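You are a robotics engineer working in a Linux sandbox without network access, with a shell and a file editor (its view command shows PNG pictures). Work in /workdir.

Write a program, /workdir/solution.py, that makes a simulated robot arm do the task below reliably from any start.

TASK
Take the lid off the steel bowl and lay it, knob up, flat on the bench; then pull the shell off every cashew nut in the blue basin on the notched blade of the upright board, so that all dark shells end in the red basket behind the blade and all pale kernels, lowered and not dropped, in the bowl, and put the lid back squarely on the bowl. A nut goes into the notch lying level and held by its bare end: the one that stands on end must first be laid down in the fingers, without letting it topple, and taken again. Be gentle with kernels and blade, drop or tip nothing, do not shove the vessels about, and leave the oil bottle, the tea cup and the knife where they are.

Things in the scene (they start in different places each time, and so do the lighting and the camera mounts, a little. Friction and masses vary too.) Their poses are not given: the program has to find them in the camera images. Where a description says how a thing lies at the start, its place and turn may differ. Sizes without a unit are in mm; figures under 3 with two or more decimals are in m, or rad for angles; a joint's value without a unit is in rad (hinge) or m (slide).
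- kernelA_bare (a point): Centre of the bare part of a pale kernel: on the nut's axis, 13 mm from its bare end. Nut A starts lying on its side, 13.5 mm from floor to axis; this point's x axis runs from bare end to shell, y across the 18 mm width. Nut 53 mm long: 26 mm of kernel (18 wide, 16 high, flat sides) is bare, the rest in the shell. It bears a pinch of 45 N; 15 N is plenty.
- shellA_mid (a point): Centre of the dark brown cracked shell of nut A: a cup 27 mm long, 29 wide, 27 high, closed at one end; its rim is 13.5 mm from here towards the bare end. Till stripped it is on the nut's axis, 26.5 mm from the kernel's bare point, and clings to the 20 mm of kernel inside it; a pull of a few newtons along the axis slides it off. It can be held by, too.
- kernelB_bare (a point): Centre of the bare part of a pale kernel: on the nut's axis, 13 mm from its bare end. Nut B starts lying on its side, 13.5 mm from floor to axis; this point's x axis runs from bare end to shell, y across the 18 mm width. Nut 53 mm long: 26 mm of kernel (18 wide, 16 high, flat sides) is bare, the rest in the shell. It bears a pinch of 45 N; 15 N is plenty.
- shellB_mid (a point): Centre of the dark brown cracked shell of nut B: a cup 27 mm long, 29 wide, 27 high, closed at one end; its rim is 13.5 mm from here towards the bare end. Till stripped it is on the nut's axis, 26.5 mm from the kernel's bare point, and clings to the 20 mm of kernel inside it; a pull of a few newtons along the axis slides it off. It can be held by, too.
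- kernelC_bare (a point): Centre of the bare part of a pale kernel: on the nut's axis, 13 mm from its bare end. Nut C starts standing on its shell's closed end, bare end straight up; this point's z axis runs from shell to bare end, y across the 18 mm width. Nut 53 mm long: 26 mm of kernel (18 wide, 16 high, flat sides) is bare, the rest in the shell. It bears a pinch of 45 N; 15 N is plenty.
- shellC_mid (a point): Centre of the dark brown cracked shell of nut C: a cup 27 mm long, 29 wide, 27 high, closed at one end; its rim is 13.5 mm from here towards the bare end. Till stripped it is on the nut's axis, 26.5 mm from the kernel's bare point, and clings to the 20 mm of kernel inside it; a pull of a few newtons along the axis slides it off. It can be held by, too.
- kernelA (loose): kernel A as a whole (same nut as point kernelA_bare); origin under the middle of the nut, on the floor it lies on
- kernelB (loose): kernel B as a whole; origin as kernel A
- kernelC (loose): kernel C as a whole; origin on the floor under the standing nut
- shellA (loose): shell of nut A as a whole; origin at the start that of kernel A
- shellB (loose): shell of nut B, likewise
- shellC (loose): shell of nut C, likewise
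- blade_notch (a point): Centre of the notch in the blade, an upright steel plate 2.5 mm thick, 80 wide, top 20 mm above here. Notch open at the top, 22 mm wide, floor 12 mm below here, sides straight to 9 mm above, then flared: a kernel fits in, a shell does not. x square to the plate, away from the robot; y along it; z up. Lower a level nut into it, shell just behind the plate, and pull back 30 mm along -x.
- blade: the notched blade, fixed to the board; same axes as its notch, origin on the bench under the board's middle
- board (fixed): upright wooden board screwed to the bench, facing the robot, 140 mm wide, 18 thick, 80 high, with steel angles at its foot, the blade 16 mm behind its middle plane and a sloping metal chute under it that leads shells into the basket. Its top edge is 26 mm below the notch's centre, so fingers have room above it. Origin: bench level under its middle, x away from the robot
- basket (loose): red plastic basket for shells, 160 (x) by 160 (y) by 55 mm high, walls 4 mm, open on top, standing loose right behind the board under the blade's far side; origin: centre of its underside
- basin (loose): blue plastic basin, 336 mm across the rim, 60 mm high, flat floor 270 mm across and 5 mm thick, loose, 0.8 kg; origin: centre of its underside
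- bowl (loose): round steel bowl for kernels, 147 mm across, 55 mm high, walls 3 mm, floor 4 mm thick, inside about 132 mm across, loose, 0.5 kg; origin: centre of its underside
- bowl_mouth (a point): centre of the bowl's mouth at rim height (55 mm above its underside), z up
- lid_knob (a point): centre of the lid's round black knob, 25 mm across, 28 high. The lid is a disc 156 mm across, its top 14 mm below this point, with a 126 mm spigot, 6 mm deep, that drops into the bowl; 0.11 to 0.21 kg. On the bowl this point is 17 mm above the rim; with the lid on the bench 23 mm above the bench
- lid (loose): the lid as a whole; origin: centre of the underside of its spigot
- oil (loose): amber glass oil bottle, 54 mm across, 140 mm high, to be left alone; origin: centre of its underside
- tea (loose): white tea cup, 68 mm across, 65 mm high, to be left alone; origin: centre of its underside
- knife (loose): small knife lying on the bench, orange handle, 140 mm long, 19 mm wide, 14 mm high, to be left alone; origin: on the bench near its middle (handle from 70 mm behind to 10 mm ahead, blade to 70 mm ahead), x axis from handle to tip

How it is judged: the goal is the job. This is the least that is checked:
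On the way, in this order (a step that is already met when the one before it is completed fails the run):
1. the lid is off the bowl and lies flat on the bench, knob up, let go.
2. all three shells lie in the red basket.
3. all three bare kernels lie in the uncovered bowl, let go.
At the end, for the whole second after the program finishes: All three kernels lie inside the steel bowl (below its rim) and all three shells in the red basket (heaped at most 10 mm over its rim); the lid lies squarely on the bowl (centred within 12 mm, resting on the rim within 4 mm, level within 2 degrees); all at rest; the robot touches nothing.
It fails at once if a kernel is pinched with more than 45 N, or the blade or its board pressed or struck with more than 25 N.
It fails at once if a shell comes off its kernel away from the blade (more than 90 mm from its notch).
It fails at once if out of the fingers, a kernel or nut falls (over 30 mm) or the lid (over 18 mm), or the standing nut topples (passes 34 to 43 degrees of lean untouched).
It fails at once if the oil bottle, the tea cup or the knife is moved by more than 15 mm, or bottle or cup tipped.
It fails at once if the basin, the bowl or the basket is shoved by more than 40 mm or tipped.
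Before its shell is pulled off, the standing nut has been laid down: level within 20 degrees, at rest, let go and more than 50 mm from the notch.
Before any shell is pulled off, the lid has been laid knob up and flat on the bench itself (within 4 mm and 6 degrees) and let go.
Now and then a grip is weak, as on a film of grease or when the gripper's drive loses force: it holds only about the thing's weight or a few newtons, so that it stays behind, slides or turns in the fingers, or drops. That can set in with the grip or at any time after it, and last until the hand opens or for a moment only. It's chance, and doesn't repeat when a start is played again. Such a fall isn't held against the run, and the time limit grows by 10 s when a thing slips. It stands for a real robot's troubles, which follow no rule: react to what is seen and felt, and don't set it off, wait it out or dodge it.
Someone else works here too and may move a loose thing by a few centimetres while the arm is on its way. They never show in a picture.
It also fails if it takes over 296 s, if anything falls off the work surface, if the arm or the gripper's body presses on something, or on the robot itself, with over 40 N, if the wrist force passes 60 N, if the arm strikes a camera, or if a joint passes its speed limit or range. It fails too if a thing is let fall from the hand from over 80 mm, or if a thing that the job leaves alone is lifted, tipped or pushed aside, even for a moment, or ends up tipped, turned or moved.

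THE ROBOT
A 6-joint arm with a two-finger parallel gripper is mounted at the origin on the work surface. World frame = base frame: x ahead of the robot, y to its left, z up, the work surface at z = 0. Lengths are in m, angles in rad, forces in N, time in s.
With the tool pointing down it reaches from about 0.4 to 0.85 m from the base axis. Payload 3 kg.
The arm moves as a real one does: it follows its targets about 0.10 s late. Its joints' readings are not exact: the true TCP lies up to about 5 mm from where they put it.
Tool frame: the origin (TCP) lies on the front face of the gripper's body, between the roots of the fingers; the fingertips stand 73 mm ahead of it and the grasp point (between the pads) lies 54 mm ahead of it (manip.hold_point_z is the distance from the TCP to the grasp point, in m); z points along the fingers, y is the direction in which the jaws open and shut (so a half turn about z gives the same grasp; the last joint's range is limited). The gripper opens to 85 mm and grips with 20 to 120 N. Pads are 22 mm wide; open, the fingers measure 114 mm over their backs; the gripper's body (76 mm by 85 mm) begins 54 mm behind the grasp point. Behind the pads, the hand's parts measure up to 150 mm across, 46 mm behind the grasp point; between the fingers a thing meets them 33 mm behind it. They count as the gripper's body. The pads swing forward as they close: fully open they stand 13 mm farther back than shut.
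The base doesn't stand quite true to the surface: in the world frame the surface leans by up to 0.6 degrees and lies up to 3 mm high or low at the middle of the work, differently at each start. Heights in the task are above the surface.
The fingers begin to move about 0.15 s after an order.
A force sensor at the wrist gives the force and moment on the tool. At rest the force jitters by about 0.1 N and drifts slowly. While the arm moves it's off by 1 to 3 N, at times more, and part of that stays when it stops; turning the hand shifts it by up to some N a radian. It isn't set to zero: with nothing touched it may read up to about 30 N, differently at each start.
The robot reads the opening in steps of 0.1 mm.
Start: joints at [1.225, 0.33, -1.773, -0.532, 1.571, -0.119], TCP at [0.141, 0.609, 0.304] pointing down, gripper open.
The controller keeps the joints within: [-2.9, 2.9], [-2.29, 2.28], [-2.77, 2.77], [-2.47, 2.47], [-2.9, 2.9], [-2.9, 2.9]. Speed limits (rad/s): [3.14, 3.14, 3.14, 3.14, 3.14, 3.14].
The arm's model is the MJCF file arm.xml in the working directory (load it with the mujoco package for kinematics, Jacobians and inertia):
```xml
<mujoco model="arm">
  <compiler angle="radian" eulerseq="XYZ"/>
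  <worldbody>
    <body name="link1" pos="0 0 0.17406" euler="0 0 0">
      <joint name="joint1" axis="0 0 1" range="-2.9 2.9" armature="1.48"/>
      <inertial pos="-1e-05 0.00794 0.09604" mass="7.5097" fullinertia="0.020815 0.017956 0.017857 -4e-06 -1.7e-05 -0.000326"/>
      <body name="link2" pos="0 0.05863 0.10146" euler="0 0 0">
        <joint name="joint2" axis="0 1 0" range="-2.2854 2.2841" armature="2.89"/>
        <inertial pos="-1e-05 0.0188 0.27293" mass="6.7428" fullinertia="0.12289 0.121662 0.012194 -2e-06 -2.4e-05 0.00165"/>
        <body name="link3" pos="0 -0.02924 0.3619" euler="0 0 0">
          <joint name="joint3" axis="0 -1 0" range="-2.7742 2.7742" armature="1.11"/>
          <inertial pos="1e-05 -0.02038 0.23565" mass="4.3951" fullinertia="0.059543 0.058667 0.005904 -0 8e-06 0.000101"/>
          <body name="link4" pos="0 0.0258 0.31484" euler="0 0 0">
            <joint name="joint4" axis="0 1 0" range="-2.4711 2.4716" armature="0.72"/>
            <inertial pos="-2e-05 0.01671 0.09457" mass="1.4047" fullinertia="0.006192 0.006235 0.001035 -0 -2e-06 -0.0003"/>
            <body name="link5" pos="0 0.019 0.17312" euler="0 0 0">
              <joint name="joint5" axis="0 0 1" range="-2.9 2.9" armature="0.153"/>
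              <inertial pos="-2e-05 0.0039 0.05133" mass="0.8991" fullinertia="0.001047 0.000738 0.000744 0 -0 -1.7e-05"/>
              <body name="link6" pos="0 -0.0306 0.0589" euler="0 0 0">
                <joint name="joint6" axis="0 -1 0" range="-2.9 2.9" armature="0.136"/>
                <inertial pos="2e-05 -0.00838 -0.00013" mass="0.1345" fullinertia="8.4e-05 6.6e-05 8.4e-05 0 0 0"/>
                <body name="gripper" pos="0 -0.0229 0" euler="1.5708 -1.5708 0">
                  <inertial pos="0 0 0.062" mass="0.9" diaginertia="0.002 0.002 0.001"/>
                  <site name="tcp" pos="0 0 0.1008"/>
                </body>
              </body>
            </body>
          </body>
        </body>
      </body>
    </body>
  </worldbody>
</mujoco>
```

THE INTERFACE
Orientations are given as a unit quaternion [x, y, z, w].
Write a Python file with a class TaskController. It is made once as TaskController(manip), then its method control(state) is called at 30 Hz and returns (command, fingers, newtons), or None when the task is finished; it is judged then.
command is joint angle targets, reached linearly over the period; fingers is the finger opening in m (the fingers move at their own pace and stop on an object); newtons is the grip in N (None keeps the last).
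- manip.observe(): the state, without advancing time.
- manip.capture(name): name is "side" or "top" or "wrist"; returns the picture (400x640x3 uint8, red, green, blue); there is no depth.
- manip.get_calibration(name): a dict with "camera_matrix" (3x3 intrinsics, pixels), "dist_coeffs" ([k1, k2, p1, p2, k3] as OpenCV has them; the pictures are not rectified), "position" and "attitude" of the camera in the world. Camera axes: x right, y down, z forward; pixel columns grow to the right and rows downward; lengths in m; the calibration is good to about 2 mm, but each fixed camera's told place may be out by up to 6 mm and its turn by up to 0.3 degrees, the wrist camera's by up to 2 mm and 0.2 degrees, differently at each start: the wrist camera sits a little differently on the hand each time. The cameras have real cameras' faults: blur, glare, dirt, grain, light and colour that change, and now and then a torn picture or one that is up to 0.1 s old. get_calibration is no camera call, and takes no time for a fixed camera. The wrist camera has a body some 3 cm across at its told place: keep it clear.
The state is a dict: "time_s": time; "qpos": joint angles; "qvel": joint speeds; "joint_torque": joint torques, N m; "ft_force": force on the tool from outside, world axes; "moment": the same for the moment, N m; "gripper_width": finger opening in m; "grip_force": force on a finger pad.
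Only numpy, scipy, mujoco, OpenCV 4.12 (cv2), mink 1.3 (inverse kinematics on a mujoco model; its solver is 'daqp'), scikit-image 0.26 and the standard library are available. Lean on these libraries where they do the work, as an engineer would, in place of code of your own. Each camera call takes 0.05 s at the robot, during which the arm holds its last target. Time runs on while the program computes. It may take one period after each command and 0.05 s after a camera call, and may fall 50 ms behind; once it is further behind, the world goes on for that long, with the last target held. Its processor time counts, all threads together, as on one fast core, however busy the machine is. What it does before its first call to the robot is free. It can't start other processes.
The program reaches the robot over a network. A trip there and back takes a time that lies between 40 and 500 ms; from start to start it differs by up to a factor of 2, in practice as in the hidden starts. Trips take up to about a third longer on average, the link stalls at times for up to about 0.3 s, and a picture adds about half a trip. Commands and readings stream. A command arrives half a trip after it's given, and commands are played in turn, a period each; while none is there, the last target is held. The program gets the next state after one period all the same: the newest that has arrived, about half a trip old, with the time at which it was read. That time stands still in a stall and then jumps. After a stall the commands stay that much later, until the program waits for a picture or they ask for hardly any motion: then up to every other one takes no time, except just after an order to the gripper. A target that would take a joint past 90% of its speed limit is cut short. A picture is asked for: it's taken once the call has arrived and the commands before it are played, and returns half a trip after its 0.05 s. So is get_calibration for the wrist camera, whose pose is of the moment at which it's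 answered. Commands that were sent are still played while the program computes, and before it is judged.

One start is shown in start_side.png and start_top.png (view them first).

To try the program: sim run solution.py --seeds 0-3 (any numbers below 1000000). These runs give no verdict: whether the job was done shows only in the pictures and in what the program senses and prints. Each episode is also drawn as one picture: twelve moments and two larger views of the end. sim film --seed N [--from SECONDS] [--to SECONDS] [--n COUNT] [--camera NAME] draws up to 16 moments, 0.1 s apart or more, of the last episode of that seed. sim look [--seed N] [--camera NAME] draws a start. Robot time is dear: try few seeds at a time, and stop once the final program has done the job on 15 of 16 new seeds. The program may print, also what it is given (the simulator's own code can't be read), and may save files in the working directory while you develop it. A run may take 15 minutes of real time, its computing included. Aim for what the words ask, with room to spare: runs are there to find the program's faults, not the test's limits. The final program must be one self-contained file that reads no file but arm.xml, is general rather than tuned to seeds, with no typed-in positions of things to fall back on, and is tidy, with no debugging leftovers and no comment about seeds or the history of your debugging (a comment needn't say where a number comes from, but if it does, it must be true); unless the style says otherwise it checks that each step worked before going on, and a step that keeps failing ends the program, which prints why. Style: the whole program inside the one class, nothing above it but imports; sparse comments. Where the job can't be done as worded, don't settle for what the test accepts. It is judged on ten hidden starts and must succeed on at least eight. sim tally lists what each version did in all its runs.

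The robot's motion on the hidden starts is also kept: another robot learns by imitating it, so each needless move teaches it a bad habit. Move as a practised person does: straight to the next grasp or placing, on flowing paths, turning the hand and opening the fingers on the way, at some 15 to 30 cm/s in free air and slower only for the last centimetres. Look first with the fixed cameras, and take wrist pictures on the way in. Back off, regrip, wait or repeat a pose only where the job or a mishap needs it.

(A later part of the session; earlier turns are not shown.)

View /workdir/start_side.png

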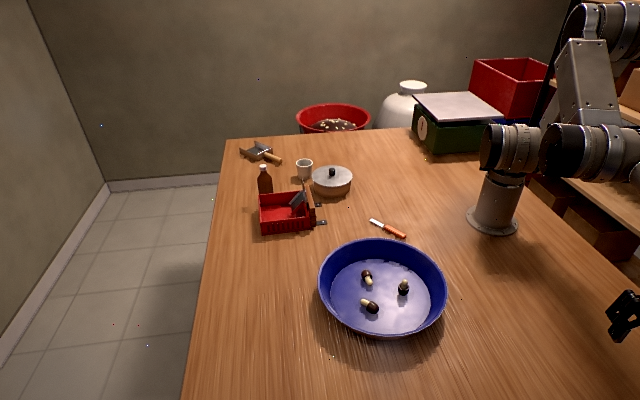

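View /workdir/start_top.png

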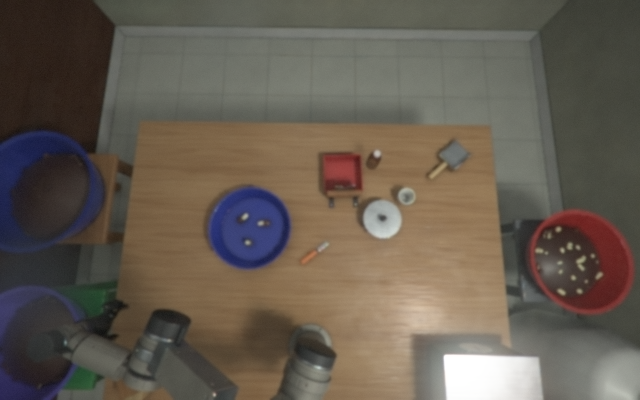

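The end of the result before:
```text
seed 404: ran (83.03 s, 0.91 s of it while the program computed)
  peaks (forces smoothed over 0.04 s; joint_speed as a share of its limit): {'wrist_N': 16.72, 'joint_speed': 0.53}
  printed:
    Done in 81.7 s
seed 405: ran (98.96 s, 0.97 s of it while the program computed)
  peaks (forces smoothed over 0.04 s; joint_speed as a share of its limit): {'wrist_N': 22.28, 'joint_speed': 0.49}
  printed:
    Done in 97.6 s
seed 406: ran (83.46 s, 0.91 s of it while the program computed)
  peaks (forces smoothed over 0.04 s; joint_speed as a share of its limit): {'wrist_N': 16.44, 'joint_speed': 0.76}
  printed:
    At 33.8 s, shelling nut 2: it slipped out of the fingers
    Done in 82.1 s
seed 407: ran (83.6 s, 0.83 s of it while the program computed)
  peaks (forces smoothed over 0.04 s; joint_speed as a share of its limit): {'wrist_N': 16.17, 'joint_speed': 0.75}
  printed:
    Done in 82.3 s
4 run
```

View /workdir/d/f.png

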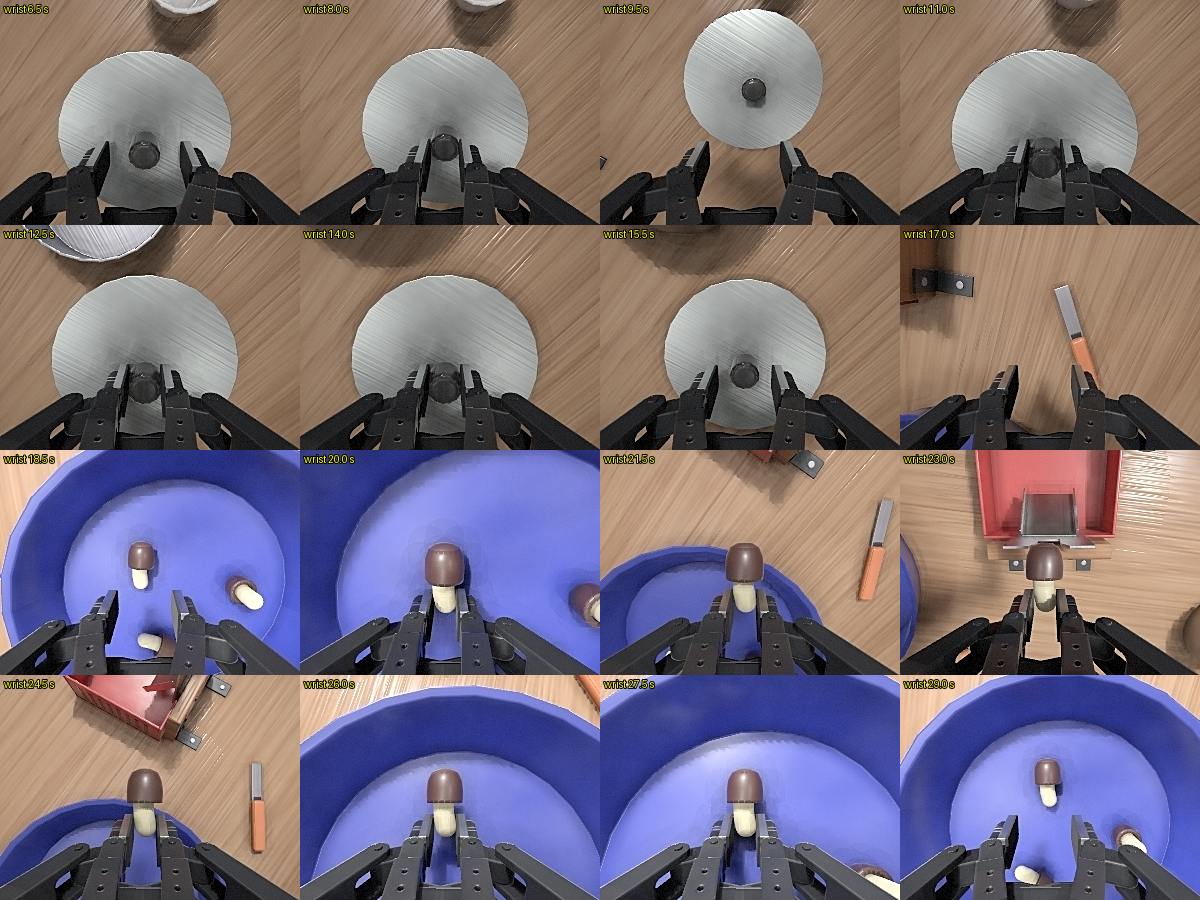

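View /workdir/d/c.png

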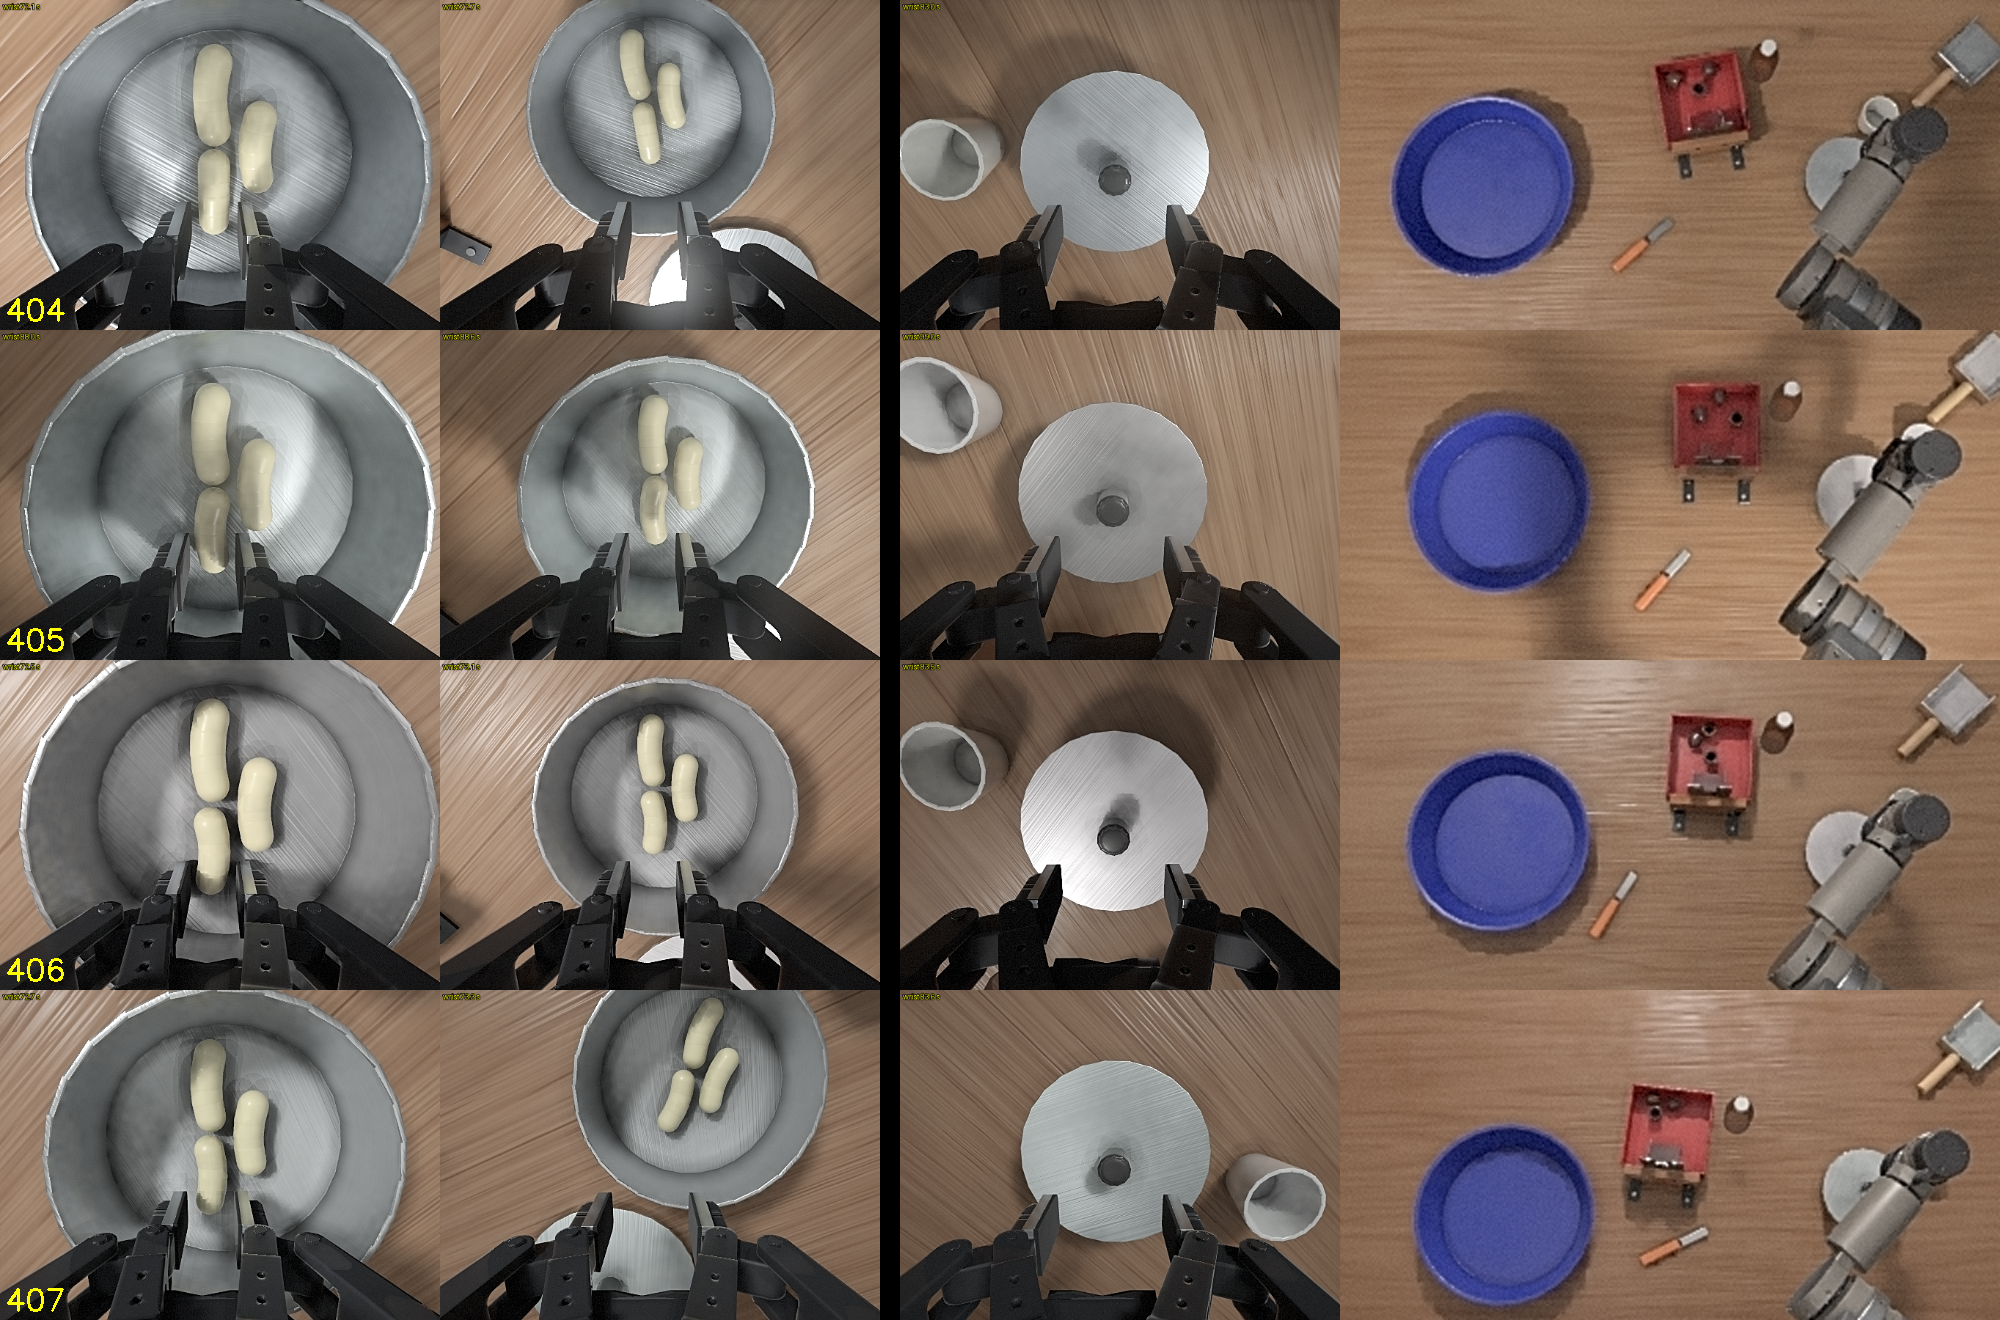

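```bash
cd /workdir && md5sum solution.py; cp $(sim film --seed 400 --from 20.4 --to 24 --n 12 --camera wrist | awk '{print $NF}') d/f.png; cp $(sim film --seed 405 --from 12 --to 87 --n 16 --camera wrist | awk '{print $NF}') d/g.png; sim run solution.py --seeds 408-411 | tee d/b3.txt | grep -v drawn; python dev/chk.py $(awk '/^seed.*ran/{s=$2} /Done in/{print s $3}' d/b3.txt)
```

View /workdir/d/f.png

View /workdir/d/g.png

View /workdir/d/c.png

```text
382035ccf21093e1228a6fa50f47c39f  solution.py
seed 408: ran (90.13 s, 0.99 s of it while the program computed)
  peaks (forces smoothed over 0.04 s; joint_speed as a share of its limit): {'wrist_N': 15.96, 'joint_speed': 0.73}
  printed:
    At 23.1 s, shelling nut 1: it slipped out of the fingers
    Done in 88.8 s
seed 409: ran (80.65 s, 0.88 s of it while the program computed)
  peaks (forces smoothed over 0.04 s; joint_speed as a share of its limit): {'wrist_N': 15.89, 'joint_speed': 0.48}
  printed:
    Done in 79.3 s
seed 410: ran (85.52 s, 0.88 s of it while the program computed)
  peaks (forces smoothed over 0.04 s; joint_speed as a share of its limit): {'wrist_N': 26.29, 'joint_speed': 0.73}
  printed:
    At 8.0 s, taking the lid off: it slipped out of the fingers
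    Done in 84.2 s
seed 411: ran (81.56 s, 0.95 s of it while the program computed)
  peaks (forces smoothed over 0.04 s; joint_speed as a share of its limit): {'wrist_N': 12.64, 'joint_speed': 0.73}
  printed:
    Done in 80.2 s
4 run
```

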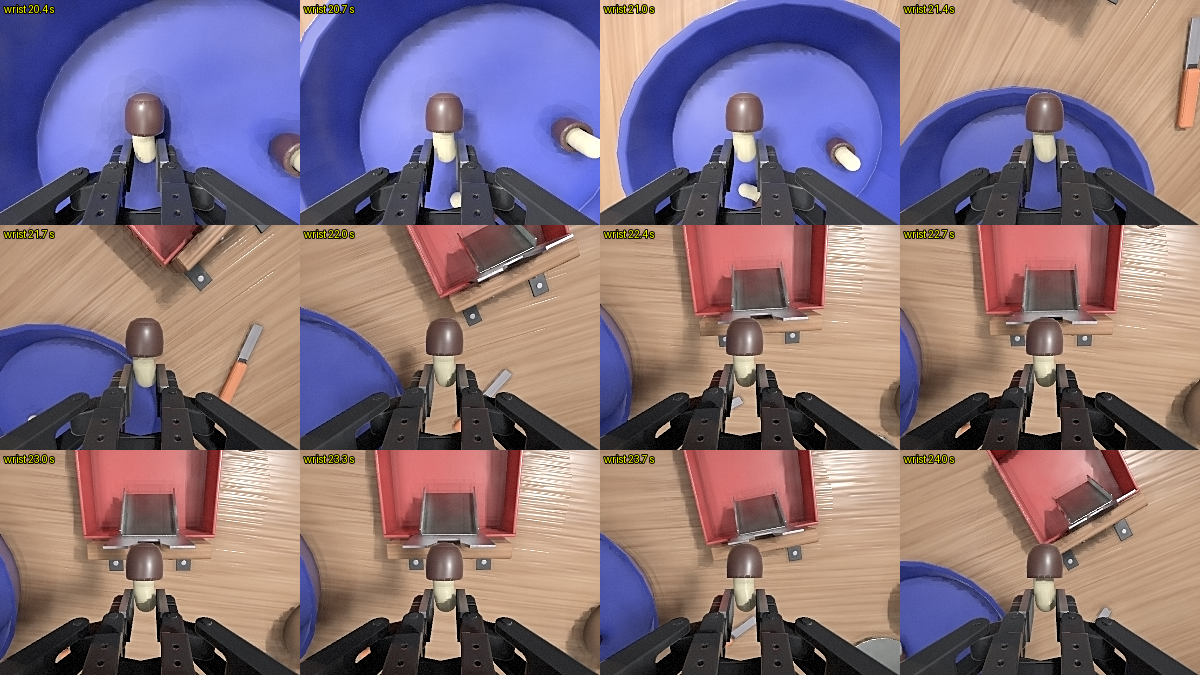

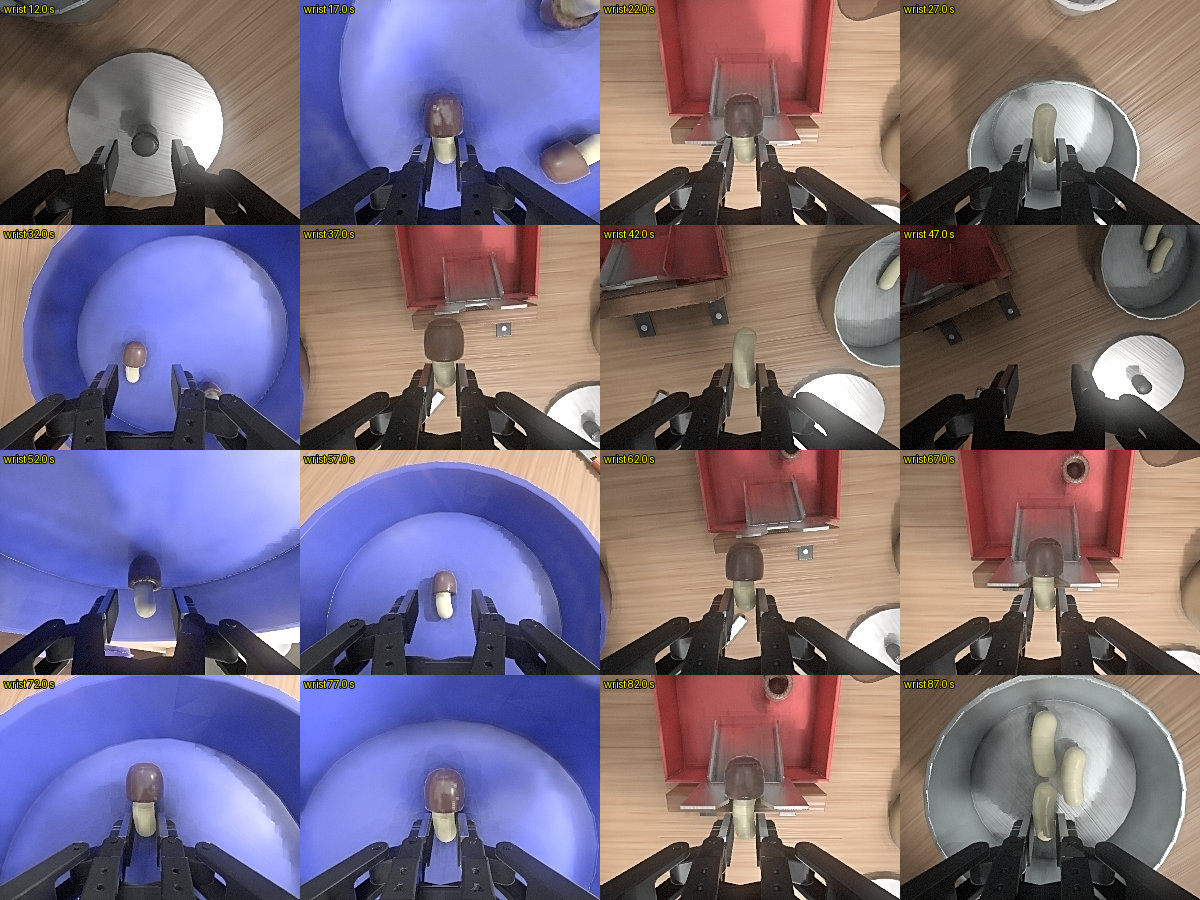

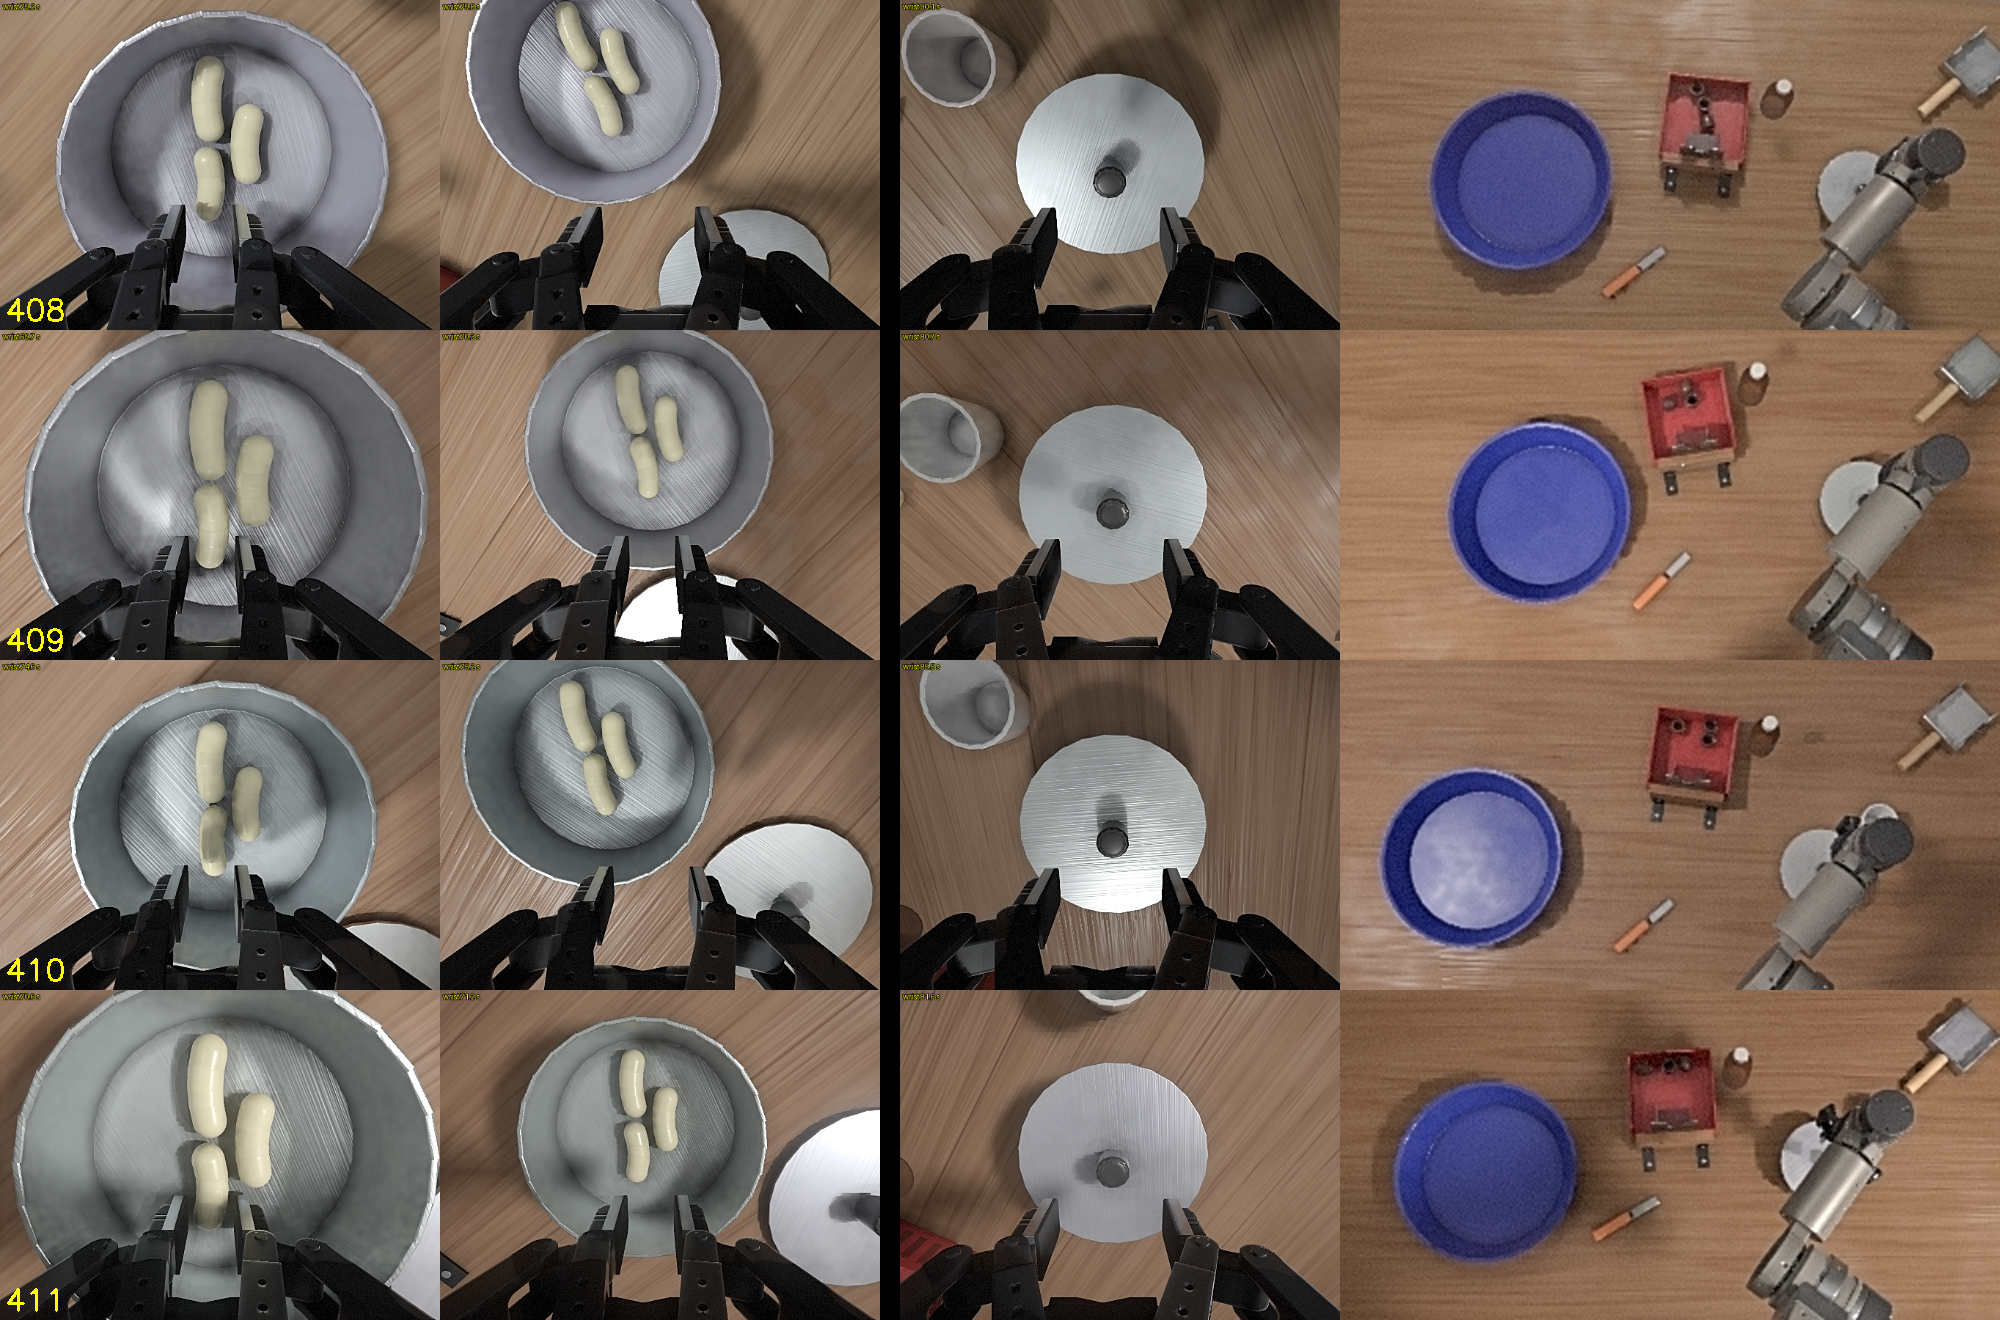

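```bash
cd /workdir && python - <<'E'
import subprocess,cv2,numpy as np
o=[]
for s,a,b in((406,32.6,35.4),(408,21.6,23.6),(408,24,34),(410,7,10.5)):
    p=subprocess.run(f'sim film --seed {s} --from {a} --to {b} --n 8 --camera wrist',shell=True,capture_output=True,text=True).stdout.split()[-1]
    im=cv2.resize(cv2.imread(p),(960,720)); cv2.putText(im,str(s),(700,650),0,2,(0,255,255),3); o.append(im)
cv2.imwrite('d/f.png',np.vstack([np.hstack(o[:2]),np.hstack(o[2:])]))
E
sim run solution.py --seeds 412-415 | tee d/b4.txt | grep -v drawn; python dev/chk.py $(awk '/^seed.*ran/{s=$2} /Done in/{print s $3}' d/b4.txt); sim tally
```

View /workdir/d/f.png

View /workdir/d/c.png

```text
seed 412: ran (80.61 s, 0.92 s of it while the program computed)
  peaks (forces smoothed over 0.04 s; joint_speed as a share of its limit): {'wrist_N': 30.02, 'joint_speed': 0.74}
  printed:
    Done in 79.3 s
seed 413: ran (79.78 s, 0.88 s of it while the program computed)
  peaks (forces smoothed over 0.04 s; joint_speed as a share of its limit): {'wrist_N': 17.48, 'joint_speed': 0.46}
  printed:
    Done in 78.5 s
seed 414: ran (81.86 s, 0.84 s of it while the program computed)
  peaks (forces smoothed over 0.04 s; joint_speed as a share of its limit): {'wrist_N': 18.14, 'joint_speed': 0.73}
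  printed:
    Done in 80.5 s
seed 415: ran (85.1 s, 0.92 s of it while the program computed)
  peaks (forces smoothed over 0.04 s; joint_speed as a share of its limit): {'wrist_N': 13.93, 'joint_speed': 0.68}
  printed:
    At 34.1 s, shelling nut 2: it slipped out of the fingers
    Done in 83.8 s
4 run
versions 1-3: 14 runs
version 4, dev/dbg.py: 4 runs, on seeds 1-4; peak wrist force 30 N, highest fall 36 mm, largest shift of a thing to be left alone 2 mm
version 5, dev/dbg.py: 4 runs, on seeds 4-7; peak wrist force 18 N, highest fall 36 mm, largest shift of a thing to be left alone 0 mm
version 6, dev/inj.py: 4 runs, on seeds 0-2,4; peak wrist force 62 N, highest fall 103 mm, largest shift of a thing to be left alone 356 mm
version 7, dev/inj.py: 4 runs, on seeds 0-3; peak wrist force 59 N, highest fall 95 mm, largest shift of a thing to be left alone 10 mm
version 8, dev/inj.py: 5 runs, on seeds 1,3,5; peak wrist force 36 N, highest fall 97 mm, largest shift of a thing to be left alone 8 mm
version 9, dev/dbg.py: 4 runs, on seeds 100-103; peak wrist force 15 N, highest fall 37 mm, largest shift of a thing to be left alone 1 mm
version 10, dev/probe.py: 24 runs, on seeds 102,200-222; peak wrist force 0 N, highest fall 0 mm, largest shift of a thing to be left alone 0 mm
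version 11, dev/dbg.py: 4 runs, on seeds 102,206,214,217; peak wrist force 20 N, highest fall 39 mm, largest shift of a thing to be left alone 0 mm
version 12, dev/dbg.py: 4 runs, on seeds 206-208,220; peak wrist force 21 N, highest fall 37 mm, largest shift of a thing to be left alone 0 mm
version 13, solution.py: 8 runs, on seeds 300-307; peak wrist force 22 N, highest fall 35 mm, largest shift of a thing to be left alone 0 mm
version 14, dev/cut.py: 1 runs, on seeds 305; peak wrist force 16 N, highest fall 37 mm, largest shift of a thing to be left alone 0 mm
version 15, solution.py as it stands: 16 runs, on seeds 400-415; peak wrist force 30 N, highest fall 41 mm, largest shift of a thing to be left alone 1 mm
```

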